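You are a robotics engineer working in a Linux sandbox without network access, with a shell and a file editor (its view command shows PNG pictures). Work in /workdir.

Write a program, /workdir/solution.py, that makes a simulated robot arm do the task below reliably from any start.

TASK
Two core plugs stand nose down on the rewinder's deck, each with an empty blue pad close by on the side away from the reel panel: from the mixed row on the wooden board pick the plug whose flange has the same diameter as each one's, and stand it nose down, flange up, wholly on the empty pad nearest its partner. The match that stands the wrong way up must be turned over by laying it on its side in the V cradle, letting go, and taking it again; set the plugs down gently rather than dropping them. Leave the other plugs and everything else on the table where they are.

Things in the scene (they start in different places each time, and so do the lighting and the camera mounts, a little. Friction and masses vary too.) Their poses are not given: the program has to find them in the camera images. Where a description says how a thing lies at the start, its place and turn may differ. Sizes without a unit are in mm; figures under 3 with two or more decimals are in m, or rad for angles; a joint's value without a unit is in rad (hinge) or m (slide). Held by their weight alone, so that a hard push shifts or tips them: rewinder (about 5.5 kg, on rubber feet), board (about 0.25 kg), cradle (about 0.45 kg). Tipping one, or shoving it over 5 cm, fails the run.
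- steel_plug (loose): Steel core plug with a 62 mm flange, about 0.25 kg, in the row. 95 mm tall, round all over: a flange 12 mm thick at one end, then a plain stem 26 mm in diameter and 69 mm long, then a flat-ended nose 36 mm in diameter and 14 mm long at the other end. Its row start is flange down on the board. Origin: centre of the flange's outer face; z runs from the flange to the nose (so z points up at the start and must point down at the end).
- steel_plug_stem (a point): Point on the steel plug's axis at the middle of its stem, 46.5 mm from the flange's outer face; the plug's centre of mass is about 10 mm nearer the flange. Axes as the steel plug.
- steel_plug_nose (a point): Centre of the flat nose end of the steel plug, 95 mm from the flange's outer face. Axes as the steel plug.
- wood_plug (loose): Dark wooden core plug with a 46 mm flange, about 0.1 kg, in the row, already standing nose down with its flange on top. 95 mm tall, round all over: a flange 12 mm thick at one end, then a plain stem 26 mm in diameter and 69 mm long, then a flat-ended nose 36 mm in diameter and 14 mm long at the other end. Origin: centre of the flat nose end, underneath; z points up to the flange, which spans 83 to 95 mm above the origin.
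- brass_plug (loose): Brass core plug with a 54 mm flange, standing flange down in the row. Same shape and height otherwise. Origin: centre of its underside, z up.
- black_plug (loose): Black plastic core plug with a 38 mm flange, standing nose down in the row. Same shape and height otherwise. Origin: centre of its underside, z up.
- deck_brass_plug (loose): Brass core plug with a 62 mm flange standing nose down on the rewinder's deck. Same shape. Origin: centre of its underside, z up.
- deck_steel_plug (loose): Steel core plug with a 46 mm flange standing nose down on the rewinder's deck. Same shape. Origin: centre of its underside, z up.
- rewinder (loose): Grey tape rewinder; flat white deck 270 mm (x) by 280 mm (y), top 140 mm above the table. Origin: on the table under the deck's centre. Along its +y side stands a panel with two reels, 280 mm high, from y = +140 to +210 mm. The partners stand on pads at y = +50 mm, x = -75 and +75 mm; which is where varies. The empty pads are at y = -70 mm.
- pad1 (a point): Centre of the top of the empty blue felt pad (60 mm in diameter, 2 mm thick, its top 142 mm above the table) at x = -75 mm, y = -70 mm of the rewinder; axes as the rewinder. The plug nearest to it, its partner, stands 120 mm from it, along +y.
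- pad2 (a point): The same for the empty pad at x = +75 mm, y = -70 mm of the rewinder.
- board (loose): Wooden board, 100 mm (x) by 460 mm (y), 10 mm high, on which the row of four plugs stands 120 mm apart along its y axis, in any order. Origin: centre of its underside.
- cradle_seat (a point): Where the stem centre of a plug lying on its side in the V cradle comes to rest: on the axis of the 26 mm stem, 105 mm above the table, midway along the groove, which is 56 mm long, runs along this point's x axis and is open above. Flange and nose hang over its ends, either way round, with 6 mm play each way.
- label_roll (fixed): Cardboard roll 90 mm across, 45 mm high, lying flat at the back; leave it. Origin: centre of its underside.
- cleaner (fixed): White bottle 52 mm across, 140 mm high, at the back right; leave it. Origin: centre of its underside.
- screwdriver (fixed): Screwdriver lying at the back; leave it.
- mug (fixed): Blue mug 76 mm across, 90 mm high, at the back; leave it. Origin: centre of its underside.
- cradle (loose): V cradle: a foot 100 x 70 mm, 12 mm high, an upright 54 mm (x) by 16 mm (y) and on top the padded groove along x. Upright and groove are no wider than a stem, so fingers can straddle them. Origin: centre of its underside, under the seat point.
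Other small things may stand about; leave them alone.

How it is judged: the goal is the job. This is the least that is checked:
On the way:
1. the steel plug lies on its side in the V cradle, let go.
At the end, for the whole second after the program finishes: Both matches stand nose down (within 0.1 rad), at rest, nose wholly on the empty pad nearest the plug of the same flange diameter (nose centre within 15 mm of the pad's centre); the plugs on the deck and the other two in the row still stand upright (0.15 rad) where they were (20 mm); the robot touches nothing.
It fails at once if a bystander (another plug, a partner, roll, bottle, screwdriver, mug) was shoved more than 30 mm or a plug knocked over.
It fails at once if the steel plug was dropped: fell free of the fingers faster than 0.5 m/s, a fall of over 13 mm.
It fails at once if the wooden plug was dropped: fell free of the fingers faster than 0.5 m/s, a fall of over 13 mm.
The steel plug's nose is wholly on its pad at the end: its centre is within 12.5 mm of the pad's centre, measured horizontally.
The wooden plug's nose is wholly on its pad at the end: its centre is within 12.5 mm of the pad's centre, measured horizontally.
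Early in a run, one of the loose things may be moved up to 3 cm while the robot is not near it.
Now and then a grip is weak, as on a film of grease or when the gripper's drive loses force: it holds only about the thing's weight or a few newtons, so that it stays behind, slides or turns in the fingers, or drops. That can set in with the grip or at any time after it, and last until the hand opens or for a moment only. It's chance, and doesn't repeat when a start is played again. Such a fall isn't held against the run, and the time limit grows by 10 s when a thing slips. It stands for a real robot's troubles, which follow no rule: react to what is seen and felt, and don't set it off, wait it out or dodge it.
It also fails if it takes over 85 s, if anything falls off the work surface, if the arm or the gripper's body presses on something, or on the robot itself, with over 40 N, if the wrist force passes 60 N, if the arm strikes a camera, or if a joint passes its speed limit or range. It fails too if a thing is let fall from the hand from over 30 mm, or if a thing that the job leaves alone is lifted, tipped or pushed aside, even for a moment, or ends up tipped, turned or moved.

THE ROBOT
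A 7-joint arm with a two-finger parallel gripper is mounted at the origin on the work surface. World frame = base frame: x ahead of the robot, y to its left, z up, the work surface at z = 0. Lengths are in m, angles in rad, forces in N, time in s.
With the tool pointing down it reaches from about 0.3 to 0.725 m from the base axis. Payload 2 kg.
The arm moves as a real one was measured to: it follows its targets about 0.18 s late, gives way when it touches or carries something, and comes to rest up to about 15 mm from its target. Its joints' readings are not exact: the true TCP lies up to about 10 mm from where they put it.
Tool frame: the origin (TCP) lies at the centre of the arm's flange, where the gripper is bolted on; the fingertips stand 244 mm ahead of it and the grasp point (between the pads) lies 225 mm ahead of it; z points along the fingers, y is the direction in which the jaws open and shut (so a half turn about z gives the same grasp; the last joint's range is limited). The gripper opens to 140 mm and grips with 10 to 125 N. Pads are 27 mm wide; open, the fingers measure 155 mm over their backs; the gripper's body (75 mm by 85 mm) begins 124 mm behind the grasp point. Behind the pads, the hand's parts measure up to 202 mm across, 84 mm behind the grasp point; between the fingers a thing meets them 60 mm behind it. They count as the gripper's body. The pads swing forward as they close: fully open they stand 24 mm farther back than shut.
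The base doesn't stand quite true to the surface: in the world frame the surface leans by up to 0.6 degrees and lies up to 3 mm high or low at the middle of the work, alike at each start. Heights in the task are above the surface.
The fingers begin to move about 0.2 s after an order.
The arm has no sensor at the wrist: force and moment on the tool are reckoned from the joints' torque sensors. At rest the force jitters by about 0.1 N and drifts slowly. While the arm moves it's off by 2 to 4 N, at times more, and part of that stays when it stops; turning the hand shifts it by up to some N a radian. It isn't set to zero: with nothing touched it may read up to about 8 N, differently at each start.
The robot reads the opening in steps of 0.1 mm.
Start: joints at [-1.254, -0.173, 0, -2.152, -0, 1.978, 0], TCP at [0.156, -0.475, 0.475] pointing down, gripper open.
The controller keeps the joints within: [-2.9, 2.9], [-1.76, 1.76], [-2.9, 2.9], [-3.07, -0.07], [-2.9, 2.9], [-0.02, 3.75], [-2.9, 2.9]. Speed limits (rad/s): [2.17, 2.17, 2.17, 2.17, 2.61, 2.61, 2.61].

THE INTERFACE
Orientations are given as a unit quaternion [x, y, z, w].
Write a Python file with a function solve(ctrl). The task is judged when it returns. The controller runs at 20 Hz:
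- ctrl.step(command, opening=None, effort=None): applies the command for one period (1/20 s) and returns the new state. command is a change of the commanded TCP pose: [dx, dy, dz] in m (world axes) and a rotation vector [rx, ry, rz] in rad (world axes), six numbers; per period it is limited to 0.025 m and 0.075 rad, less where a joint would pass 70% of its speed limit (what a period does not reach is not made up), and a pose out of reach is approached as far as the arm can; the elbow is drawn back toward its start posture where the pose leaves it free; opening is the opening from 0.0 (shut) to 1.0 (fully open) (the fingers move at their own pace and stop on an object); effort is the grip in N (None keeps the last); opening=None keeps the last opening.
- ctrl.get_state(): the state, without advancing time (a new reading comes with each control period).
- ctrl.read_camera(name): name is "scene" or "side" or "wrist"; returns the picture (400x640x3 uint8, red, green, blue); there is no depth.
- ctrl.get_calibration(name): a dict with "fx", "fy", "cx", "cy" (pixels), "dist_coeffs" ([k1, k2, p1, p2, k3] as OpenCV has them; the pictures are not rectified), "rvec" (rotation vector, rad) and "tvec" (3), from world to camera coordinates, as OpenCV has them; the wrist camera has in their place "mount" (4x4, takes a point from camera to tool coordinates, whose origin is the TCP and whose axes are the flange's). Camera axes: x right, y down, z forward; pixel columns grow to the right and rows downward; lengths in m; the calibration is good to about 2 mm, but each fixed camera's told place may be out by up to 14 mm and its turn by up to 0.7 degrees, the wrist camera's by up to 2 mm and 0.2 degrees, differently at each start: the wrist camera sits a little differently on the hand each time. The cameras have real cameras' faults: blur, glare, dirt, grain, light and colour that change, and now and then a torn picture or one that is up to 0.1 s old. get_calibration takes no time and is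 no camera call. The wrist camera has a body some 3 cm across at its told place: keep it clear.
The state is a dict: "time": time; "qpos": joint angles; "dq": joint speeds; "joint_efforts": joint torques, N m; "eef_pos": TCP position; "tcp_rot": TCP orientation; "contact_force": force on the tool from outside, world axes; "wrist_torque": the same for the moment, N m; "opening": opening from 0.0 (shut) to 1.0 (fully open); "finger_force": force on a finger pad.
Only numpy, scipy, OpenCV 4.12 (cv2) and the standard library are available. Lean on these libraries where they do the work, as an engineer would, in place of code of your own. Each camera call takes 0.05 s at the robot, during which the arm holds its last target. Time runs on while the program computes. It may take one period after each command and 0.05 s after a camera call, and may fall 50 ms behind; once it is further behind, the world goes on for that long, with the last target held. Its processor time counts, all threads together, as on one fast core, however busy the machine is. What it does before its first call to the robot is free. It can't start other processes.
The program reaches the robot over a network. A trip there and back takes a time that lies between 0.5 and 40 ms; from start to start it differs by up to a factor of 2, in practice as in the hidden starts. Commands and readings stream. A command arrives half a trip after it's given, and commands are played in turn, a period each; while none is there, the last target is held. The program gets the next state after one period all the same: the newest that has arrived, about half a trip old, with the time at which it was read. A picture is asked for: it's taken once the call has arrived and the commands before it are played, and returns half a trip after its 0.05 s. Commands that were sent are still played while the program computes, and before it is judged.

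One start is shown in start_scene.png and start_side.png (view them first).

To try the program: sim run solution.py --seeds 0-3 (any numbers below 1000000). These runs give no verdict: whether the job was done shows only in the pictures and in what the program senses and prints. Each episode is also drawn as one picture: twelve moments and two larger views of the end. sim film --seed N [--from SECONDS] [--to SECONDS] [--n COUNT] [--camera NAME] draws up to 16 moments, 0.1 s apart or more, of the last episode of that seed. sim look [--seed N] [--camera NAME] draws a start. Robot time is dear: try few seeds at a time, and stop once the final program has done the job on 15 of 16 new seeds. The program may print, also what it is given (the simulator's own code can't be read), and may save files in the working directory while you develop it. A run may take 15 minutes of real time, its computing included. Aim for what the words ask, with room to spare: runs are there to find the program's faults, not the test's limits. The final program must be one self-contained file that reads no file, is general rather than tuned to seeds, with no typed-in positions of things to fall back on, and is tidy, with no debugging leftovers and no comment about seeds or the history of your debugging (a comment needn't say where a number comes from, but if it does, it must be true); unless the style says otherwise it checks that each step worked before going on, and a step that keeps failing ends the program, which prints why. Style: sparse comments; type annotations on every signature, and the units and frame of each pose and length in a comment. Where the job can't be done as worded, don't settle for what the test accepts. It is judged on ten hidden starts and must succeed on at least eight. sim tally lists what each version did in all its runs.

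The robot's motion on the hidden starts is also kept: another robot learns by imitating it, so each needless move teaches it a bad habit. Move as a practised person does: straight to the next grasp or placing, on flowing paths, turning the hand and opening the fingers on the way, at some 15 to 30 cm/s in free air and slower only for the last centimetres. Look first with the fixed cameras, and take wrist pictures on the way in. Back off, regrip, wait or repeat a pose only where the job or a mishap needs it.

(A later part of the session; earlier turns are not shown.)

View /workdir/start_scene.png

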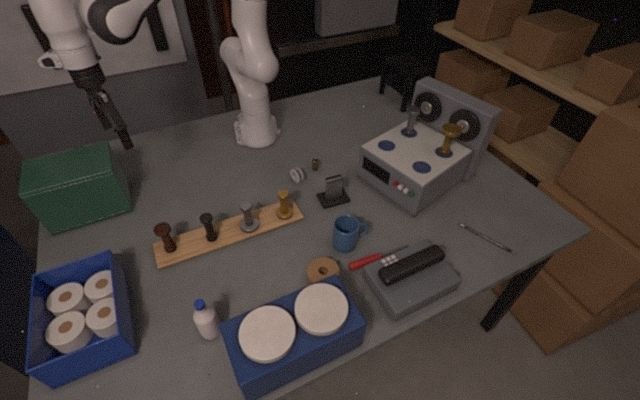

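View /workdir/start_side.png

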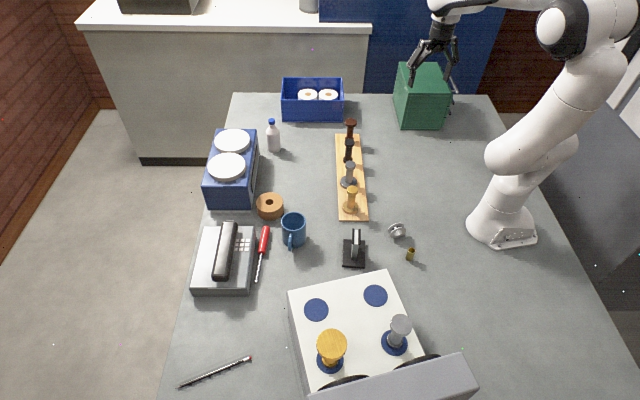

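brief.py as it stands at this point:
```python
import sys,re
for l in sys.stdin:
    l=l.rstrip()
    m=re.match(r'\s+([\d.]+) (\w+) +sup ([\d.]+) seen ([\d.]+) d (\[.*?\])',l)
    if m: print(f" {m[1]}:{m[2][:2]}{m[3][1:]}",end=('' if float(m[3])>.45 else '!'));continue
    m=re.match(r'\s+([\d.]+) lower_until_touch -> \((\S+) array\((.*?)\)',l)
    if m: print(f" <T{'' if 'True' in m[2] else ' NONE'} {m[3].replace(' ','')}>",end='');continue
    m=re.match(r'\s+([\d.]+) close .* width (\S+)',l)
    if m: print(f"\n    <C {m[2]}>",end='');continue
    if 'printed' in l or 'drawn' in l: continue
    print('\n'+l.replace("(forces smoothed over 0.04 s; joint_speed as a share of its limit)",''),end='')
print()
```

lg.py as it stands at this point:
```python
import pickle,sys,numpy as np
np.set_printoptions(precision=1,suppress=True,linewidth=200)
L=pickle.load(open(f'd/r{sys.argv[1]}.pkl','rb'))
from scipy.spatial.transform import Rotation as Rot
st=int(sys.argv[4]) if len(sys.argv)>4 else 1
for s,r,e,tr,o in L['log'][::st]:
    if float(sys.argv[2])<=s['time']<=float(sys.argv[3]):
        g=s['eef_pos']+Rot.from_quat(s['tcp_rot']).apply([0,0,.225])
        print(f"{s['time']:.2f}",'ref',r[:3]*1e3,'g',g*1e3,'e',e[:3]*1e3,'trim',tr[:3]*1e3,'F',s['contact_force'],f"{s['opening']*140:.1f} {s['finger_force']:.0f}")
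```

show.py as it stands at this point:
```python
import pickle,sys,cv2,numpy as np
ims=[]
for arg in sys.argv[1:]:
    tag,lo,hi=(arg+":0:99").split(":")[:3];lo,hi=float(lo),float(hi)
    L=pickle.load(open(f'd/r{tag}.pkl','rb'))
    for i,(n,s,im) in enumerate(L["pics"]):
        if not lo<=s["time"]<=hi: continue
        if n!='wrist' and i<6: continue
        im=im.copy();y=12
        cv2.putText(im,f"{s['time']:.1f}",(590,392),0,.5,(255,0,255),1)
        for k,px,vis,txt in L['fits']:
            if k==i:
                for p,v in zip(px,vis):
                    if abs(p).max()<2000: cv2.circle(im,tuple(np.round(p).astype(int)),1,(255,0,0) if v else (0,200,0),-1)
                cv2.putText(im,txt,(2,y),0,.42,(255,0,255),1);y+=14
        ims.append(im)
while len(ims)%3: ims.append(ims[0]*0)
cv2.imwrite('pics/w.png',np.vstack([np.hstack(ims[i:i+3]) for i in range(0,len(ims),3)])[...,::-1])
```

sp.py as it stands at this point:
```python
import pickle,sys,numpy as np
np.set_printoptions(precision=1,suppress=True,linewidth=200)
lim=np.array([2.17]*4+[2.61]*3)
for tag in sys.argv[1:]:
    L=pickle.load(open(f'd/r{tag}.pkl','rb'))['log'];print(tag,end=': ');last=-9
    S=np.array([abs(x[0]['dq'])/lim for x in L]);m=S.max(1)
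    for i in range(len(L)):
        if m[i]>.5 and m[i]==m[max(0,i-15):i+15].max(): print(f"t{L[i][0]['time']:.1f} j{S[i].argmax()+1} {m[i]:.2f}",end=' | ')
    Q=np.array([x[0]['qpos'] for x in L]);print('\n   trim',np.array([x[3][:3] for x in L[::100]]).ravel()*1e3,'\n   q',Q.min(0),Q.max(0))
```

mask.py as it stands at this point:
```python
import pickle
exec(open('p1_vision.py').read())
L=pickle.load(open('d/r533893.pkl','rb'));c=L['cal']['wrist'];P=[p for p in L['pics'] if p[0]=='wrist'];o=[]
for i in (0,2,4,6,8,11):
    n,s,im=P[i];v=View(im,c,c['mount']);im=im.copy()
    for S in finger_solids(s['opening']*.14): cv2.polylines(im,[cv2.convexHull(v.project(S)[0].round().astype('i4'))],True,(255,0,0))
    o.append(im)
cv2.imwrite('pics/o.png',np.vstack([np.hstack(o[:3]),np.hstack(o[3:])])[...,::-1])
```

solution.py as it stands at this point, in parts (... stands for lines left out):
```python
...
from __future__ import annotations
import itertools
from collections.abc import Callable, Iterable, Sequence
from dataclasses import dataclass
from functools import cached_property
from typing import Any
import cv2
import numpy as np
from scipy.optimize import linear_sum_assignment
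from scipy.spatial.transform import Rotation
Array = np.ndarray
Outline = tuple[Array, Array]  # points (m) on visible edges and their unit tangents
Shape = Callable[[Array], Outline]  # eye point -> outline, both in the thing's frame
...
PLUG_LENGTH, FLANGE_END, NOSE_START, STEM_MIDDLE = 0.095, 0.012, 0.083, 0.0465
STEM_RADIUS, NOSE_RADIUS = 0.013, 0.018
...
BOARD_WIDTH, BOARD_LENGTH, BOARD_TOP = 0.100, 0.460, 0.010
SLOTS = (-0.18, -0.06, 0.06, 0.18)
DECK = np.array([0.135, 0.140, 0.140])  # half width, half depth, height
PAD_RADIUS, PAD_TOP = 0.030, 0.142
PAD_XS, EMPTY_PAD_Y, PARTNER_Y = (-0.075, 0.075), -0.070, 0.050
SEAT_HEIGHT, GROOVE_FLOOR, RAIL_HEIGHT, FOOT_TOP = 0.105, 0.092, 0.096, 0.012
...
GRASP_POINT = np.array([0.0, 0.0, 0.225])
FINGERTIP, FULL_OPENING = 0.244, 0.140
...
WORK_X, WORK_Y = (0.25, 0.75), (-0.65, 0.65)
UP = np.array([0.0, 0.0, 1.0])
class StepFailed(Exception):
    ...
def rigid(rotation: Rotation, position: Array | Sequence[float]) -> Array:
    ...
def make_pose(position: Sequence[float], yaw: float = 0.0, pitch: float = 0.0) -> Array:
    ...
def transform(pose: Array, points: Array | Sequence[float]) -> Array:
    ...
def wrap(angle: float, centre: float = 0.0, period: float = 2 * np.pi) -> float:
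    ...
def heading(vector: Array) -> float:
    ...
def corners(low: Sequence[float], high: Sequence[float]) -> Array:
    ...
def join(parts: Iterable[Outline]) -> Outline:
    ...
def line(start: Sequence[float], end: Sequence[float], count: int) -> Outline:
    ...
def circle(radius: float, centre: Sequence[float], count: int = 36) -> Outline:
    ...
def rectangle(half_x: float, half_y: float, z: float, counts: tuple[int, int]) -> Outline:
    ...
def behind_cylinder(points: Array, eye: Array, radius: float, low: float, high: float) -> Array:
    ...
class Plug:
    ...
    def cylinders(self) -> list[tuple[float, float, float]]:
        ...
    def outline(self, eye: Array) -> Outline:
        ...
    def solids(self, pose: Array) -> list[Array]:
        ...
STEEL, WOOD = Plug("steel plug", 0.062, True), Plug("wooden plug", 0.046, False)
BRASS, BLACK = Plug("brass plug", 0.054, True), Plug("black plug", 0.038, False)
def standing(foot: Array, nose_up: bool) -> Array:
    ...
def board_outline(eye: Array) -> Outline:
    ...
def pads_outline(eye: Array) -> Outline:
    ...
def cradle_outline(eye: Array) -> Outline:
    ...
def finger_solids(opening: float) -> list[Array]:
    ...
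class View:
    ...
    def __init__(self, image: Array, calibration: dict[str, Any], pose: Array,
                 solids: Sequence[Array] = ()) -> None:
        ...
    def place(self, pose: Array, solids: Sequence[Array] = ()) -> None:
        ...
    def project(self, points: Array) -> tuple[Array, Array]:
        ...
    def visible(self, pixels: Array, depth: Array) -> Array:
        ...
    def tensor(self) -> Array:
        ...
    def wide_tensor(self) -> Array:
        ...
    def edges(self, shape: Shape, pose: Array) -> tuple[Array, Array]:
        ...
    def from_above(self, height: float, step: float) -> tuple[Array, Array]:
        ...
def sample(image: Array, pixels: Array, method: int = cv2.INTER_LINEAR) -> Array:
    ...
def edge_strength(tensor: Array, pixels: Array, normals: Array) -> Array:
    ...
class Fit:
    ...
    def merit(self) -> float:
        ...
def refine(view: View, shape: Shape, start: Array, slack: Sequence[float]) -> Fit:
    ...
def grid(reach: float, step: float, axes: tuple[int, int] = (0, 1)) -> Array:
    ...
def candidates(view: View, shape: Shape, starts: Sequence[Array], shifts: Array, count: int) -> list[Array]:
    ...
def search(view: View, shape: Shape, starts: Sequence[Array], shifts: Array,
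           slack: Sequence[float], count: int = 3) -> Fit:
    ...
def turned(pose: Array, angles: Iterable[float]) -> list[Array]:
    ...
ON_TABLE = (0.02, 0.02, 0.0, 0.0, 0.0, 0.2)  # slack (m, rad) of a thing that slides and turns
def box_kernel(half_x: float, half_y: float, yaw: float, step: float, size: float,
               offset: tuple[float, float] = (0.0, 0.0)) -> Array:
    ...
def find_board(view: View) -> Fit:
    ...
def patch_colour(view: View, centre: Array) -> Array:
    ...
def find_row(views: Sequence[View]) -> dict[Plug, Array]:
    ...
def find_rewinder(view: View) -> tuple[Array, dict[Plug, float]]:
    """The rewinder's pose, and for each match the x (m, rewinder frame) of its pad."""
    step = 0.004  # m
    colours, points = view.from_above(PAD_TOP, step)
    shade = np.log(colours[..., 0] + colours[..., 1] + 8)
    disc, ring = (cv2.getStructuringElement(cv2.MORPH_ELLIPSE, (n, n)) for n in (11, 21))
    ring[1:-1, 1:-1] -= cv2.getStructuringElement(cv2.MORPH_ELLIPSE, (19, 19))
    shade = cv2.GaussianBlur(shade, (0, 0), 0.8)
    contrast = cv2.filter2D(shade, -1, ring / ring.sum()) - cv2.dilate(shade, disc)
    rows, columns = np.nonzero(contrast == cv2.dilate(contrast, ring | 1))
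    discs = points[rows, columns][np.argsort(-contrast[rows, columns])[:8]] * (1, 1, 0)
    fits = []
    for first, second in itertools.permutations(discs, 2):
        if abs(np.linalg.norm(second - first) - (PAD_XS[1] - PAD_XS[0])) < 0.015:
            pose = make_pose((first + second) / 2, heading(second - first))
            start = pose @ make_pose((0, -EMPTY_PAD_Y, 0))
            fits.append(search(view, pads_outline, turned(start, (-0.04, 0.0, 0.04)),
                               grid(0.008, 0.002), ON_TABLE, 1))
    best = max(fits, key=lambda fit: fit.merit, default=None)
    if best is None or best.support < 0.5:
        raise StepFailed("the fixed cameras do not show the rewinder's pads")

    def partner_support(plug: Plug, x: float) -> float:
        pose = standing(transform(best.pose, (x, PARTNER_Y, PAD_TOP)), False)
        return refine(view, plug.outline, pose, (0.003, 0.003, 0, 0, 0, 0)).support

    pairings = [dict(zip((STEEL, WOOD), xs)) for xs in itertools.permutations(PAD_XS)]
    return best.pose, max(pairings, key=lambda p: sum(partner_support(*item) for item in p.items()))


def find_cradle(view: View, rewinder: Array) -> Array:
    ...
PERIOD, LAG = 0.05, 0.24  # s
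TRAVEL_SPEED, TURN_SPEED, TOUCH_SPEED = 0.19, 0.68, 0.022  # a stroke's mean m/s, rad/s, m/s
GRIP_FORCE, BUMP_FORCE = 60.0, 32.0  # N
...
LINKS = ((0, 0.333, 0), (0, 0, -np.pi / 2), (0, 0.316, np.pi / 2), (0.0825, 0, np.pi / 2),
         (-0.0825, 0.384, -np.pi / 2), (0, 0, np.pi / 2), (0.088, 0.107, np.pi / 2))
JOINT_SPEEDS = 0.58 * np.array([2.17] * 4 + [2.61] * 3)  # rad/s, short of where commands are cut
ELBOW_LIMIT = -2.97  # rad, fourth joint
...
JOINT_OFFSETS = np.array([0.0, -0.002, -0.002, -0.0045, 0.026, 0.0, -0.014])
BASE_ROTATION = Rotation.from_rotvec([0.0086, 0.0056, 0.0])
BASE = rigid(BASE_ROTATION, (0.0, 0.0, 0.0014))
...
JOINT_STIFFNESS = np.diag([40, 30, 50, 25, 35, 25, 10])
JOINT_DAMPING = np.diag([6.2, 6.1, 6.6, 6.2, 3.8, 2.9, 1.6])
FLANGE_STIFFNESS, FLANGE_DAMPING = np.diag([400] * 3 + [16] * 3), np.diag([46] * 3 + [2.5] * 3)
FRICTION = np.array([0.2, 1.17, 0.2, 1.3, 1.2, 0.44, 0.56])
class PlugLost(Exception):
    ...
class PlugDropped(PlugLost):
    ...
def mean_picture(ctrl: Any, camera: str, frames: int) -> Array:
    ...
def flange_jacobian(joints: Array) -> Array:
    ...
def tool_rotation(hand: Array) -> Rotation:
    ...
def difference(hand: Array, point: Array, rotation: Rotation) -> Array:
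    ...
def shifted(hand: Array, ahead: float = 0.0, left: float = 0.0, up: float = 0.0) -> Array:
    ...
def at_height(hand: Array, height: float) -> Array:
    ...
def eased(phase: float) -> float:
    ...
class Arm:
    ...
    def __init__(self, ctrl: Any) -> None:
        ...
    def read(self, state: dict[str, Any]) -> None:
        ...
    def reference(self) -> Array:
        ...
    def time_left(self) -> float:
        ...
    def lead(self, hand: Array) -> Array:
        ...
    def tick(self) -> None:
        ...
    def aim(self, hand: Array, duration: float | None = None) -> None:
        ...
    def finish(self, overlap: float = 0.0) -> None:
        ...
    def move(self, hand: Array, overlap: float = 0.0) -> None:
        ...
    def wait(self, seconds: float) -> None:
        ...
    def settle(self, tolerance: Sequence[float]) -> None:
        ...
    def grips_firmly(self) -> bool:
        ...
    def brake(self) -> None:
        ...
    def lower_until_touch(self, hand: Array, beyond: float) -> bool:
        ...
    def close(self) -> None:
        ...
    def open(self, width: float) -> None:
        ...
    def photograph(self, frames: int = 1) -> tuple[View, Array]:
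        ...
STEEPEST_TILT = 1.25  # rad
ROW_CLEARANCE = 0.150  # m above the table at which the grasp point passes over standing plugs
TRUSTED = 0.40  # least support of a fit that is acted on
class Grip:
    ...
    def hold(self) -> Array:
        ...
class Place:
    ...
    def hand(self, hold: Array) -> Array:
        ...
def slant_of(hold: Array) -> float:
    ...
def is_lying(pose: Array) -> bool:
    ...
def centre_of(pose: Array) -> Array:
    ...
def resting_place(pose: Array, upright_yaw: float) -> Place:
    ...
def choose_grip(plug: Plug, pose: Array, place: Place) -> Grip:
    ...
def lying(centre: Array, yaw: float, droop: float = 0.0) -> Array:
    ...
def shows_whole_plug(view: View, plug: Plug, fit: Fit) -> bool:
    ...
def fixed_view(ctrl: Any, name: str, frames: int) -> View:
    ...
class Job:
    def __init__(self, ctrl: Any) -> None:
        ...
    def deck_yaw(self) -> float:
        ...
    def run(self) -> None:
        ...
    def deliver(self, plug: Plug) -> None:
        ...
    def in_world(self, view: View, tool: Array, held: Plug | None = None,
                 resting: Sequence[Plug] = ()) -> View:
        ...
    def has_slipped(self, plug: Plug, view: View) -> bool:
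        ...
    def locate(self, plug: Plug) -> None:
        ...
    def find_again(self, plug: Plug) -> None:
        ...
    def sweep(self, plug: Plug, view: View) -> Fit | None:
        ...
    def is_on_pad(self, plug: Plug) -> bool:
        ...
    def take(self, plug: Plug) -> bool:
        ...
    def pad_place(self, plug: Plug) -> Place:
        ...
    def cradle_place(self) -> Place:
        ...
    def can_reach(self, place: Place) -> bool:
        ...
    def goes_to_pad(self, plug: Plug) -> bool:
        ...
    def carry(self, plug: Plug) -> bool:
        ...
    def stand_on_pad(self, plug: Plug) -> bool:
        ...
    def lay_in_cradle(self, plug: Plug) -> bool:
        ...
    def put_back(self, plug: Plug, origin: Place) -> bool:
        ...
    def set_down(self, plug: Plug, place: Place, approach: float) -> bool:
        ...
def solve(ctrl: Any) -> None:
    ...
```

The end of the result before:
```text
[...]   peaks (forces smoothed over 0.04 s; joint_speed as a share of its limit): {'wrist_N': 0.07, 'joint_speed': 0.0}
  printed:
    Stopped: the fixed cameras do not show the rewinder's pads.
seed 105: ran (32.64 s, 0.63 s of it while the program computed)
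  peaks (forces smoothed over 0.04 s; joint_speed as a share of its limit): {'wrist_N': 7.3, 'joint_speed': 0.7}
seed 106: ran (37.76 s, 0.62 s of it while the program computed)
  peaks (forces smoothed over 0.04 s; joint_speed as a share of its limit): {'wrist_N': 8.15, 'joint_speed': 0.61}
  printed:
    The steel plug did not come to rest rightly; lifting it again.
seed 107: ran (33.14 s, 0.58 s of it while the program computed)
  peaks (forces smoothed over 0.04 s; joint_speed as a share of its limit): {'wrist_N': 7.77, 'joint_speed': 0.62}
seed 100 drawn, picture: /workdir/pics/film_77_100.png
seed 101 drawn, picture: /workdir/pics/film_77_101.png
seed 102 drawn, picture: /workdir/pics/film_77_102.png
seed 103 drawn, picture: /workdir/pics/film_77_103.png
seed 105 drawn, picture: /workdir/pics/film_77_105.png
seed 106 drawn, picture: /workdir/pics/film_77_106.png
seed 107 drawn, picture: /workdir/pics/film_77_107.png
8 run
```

```bash
cd /workdir && sim run dev.py --seeds 104 > log2.txt; sim run dev.py --seeds 106 >> log2.txt; python3 brief.py < log2.txt; python3 - <<'E'
import pickle,re,cv2,numpy as np
tag=re.findall(r'tag (\d+)',open('log2.txt').read())[0]
L=pickle.load(open(f'd/r{tag}.pkl','rb'))
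P=[p[2] for p in L['pics']]
cv2.imwrite('pics/o.png',np.vstack([np.hstack([P[0],P[1]]),np.hstack([P[3],P[4]])])[...,::-1])
E
```

View /workdir/pics/o.png

```text

seed 104: ran (1.87 s, 0.18 s of it while the program computed)
  peaks : {'wrist_N': 0.07, 'joint_speed': 0.0}
    Stopped: the fixed cameras do not show the rewinder's pads.
    tag 514443
1 run
seed 106: ran (38.25 s, 1.01 s of it while the program computed)
  peaks : {'wrist_N': 8.14, 'joint_speed': 0.62} 3.2:st.75
    <C 23.0> 6.0:st.75 8.6:st.73 8.6:cr.88 <T [1.3,0.6,8.7]> 10.7:st.70
    The steel plug did not come to rest rightly; lifting it again. 12.6:st.71 12.6:cr.84 <T [1.9,-0.8,3.6]> 16.0:st.73 18.0:st.74
    <C 22.7> 20.0:st.72 22.6:st.81 22.6:pa.92 <T [1.4,3.6,-4.1]> 24.6:st.79 25.6:pa.95 25.6:st.76 28.4:wo.76
    <C 43.8> 30.6:wo.70 33.9:wo.71 33.9:pa.98 <T [-0.1,0.8,-1.4]> 35.5:wo.70 36.5:pa.92 36.6:wo.74
    tag 525615
1 run
```

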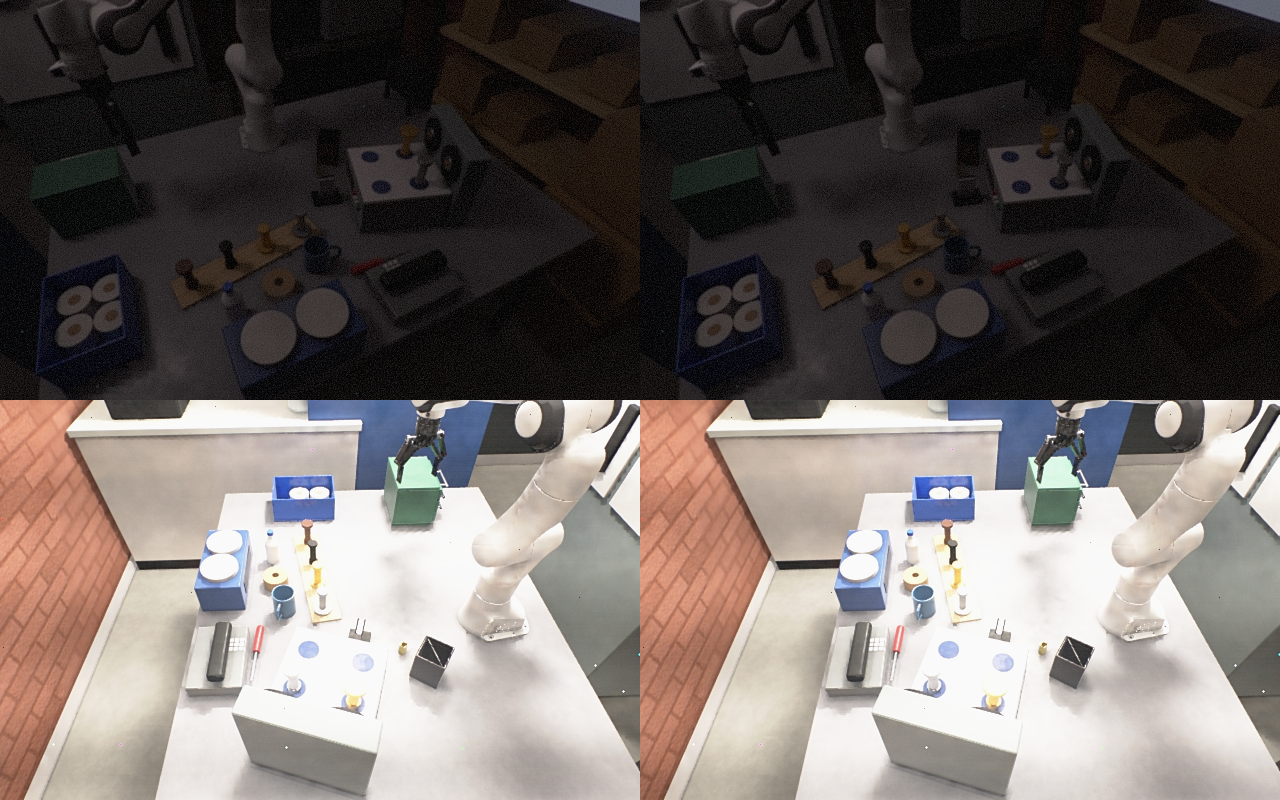

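```bash
cd /workdir && export OMP_NUM_THREADS=1 OPENBLAS_NUM_THREADS=1; cat > t2.py <<'E'
import pickle
src=open('solution.py').read()
src=src.replace("    fits = []\n    for first,","    print(discs[:,:2].round(3),np.sort(contrast[rows,columns])[::-1][:8]);cv2.imwrite('pics/o.png',cv2.resize(np.hstack([colours[...,::-1],cv2.merge([128+contrast*200]*3)]),None,fx=3,fy=3))\n    fits = []\n    for first,")
src=src.replace("    best = max(fits, key=lambda fit: fit.merit, default=None)","    print([(f.pose[:2,3],f.support) for f in fits])\n    best = max(fits, key=lambda fit: fit.merit, default=None)")
exec(src)
class C:
    def __init__(s,L):s.L=L;s.i=-1
    def get_calibration(s,n):return s.L['cal'][n]
    def read_camera(s,n):s.i+=1;return s.L['pics'][s.i][2]
c=C(pickle.load(open('d/r514443.pkl','rb')))
scene, side = fixed_view(c, "scene", 3), fixed_view(c, "side", 2)
print({p.name:v[:2,3] for p,v in find_row([scene,side]).items()})
for v in (scene,side):
    try: r=find_rewinder(v);print(r)
    except StepFailed as e: print(e)
E
python3 t2.py; grep -A9 "seed 106" log2.txt | cut -c1-200;  python3 lg.py 525615 8.5 11 2;python3 show.py 525615:8:16.5
```

View /workdir/pics/o.png

View /workdir/pics/w.png

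```text
{'steel plug': array([ 0.52213443, -0.05661363]), 'wooden plug': array([ 0.5766137 , -0.41246755]), 'brass plug': array([ 0.54029419, -0.1752316 ]), 'black plug': array([ 0.55845394, -0.29384958])}
[[ 0.582  0.19 ]
 [ 0.442  0.238]
 [ 0.69  -0.082]
 [ 0.53  -0.618]
 [ 0.618  0.302]
 [ 0.638  0.41 ]
 [ 0.546  0.646]
 [ 0.534  0.502]] [0.8726907  0.8247385  0.65937376 0.53717494 0.48094797 0.47488832
 0.46573496 0.44545722]
[(array([0.48927524, 0.14688164]), 0.7168540128227899), (array([0.53249078, 0.27957779]), 0.950591660051722), (array([0.5396446, 0.3964595]), 0.3547509179362136), (array([0.62036111, 0.55796984]), 0.273380378327123), (array([0.63534533, 0.51015136]), 0.28168080344227114), (array([0.49080607, 0.58913532]), 0.28777799802735693)]
(array([[ 9.49087388e-01,  3.15012904e-01, -4.06700700e-11,
         5.32490782e-01],
       [-3.15012904e-01,  9.49087388e-01,  2.26211072e-11,
         2.79577787e-01],
       [ 4.57253912e-11, -8.65781068e-12,  1.00000000e+00,
        -1.97771250e-10],
       [ 0.00000000e+00,  0.00000000e+00,  0.00000000e+00,
         1.00000000e+00]]), {Plug(name='steel plug', flange=0.062, starts_nose_up=True): -0.075, Plug(name='wooden plug', flange=0.046, starts_nose_up=False): 0.075})
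[[ 0.626 -0.018]
 [ 0.646 -0.558]
 [ 0.318 -0.614]
 [ 0.25   0.262]
 [ 0.47  -0.494]
 [ 0.474 -0.41 ]
 [ 0.626  0.07 ]
 [ 0.446  0.498]] [0.6513624  0.60242414 0.39178514 0.36337996 0.3468852  0.3031454
 0.25138903 0.23455667]
[]
the fixed cameras do not show the rewinder's pads
seed 106: ran (38.25 s, 1.01 s of it while the program computed)
  peaks (forces smoothed over 0.04 s; joint_speed as a share of its limit): {'wrist_N': 8.14, 'joint_speed': 0.62}
  printed:
    3.2 steel  sup 0.75 seen 1.00 d [7.8 0.2 0.2] [ 0. -0.  0.] at [ 431.5 -324.2   10.2] 0.06s
    5.5 close -> None width 23.0 ff 60 F [ 0.8 -1.1 -1.8] err [ 0.8 -0.3  3.9] q [-2.2 -0.5  1.8 -2.6 -0.7  3.   1.8]
    6.0 steel  sup 0.75 seen 0.61 d [ 1.6 -1.2  2.2] [-0.3 -1.  -0.2] at [-16.5  -1.2 261. ] 0.04s
    8.6 steel  sup 0.73 seen 0.61 d [-0.  -0.  -1.4] [-0.2  1.3 -0.2] at [-16.6  -1.2 259.6] 0.04s
    8.6 cradle sup 0.88 seen 0.91 d [ 30.6 -11.9  -2.8] [ 0.   0.  -0.8] at [547.3  54.   -2.8] 0.06s
    10.7 lower_until_touch -> (np.True_, array([1.3, 0.6, 8.7])) width 23.0 ff 64 F [ 1.  -4.2  7. ] err [-1.2 -0.5 -4.6] q [-0.6  0.6  0.4 -1.8  0.6  1.7  0.8]
    10.7 steel  sup 0.70 seen 0.61 d [ 0.3 -0.  -0.3] [-0.1  0.6 -0. ] at [-16.3  -1.3 259.4] 0.05s
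--
seed 106 drawn, picture: /workdir/pics/film_79_106.png
1 run
8.53 ref [466.  -86.7 188.1] g [461.  -92.6 184.7] e [-0.2  3.   2.1] trim [-0.6  0.8  6.3] F [ 1.  -2.1 -0.9] 23.0 60
8.63 ref [466.  -86.7 188.1] g [460.7 -91.2 185.5] e [0.2 1.3 1.2] trim [-0.6  1.2  6.6] F [-0.2 -2.7 -0.8] 23.0 60
8.89 ref [466.4 -85.9 187.9] g [460.8 -90.4 186.9] e [ 0.2 -0.  -0.4] trim [-0.6  1.2  6.5] F [ 0.  -3.2 -1. ] 23.0 60
8.99 ref [469.2 -80.5 186.4] g [461.2 -90.2 187. ] e [ 0.1  0.1 -0.7] trim [-0.5  1.2  6.5] F [-0.2 -3.3 -1.2] 23.0 60
9.09 ref [475.7 -68.  182.9] g [462.7 -88.1 187. ] e [-0.4 -0.2 -1. ] trim [-0.6  1.2  6.4] F [-0.3 -3.7 -0.5] 23.0 60
9.19 ref [485.7 -48.8 177.6] g [466.7 -81.8 185.7] e [-1.6 -1.3 -1.3] trim [-0.6  1.2  6.3] F [-0.5 -3.2 -0.1] 23.0 60
9.29 ref [497.4 -26.3 171.3] g [473.  -69.8 182.6] e [-1.8 -0.8 -1.8] trim [-0.7  1.1  6.3] F [-1.1 -3.3  0.2] 23.0 60
9.39 ref [509.3  -3.5 164.9] g [481.5 -52.8 178.1] e [-0.4  1.2 -2.8] trim [-0.7  1.1  6.2] F [ 0.4 -3.1 -0.1] 23.0 60
9.49 ref [521.2  19.3 158.6] g [491.9 -32.5 172.1] e [ 1.5  4.  -3.7] trim [-0.7  1.2  6.1] F [ 1.3 -2.8 -0.1] 23.0 60
9.59 ref [531.7  39.5 152.9] g [503.6 -10.1 165. ] e [ 2.5  5.3 -3.6] trim [-0.6  1.4  6. ] F [-0.7 -2.7  0.9] 23.0 60
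9.69 ref [539.1  53.6 149. ] g [514.9  12.7 157.7] e [ 2.9  5.3 -2.8] trim [-0.5  1.5  5.9] F [ 1.4 -2.2 -0.3] 23.0 60
9.79 ref [542.6  60.4 147.1] g [523.9  32.8 151.1] e [ 4.   5.2 -1.9] trim [-0.4  1.8  5.8] F [ 2.5 -1.4 -0.6] 23.0 60
9.89 ref [543.4  61.8 146.7] g [529.8  47.6 145.8] e [ 5.5  4.3 -0.7] trim [-0.   2.1  5.8] F [ 0.9 -1.3  0.6] 23.0 60
9.99 ref [543.4  61.9 146.7] g [533.8  56.  143. ] e [6.  2.4 0.7] trim [0.7 2.4 5.8] F [ 0.9 -1.4 -0.2] 23.0 60
10.09 ref [543.4  61.9 146.4] g [537.3  59.6 142.6] e [3.9 0.  1.2] trim [1.6 2.5 6. ] F [ 1.5 -1.4 -0.8] 23.0 60
10.19 ref [543.4  61.9 140.8] g [539.7  60.6 143.2] e [ 1.1 -1.8  0.9] trim [1.8 2.3 6.2] F [ 1.2 -2.1 -0.4] 23.0 60
10.29 ref [543.4  61.9 129.7] g [540.9  60.1 142.1] e [-0.7 -1.9  0.5] trim [1.8 2.2 6.2] F [-0.1 -1.9 -0. ] 23.0 60
10.39 ref [543.4  61.9 118.7] g [541.3  59.  137. ] e [-1.5 -1.1  0.9] trim [1.7 2.1 6.3] F [ 1.9 -1.6  0.4] 23.0 60
10.49 ref [543.4  61.9 113.3] g [541.4  58.1 129.1] e [-1.6  0.  -1.9] trim [1.6 2.1 6.2] F [ 2.4 -3.1 -0.3] 23.0 60
10.59 ref [543.4  61.9 111.1] g [541.3  58.2 120.8] e [-1.6  0.5 -4.7] trim [1.5 2.1 5.9] F [-0.9 -3.3 -0.3] 23.0 60
10.69 ref [543.4  61.9 108.2] g [541.   59.  114.9] e [-1.5 -0.  -5.4] trim [1.3 2.1 5.2] F [ 2.  -5.7  7.5] 23.0 64
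10.88 ref [544.6  62.5 117.6] g [540.9  58.8 114.4] e [0.1 0.3 0.1] trim [1.3 2.1 5. ] F [ 2.1 -3.9  9.1] 23.0 64
10.97 ref [544.6  62.5 122.3] g [540.9  58.9 114.8] e [0.2 0.2 0.2] trim [1.3 2.2 5. ] F [ 0.8 -3.1  5. ] 23.0 63
[ WARN:0@0.941] global loadsave.cpp:1063 imwrite_ Unsupported depth image for selected encoder is fallbacked to CV_8U.
```

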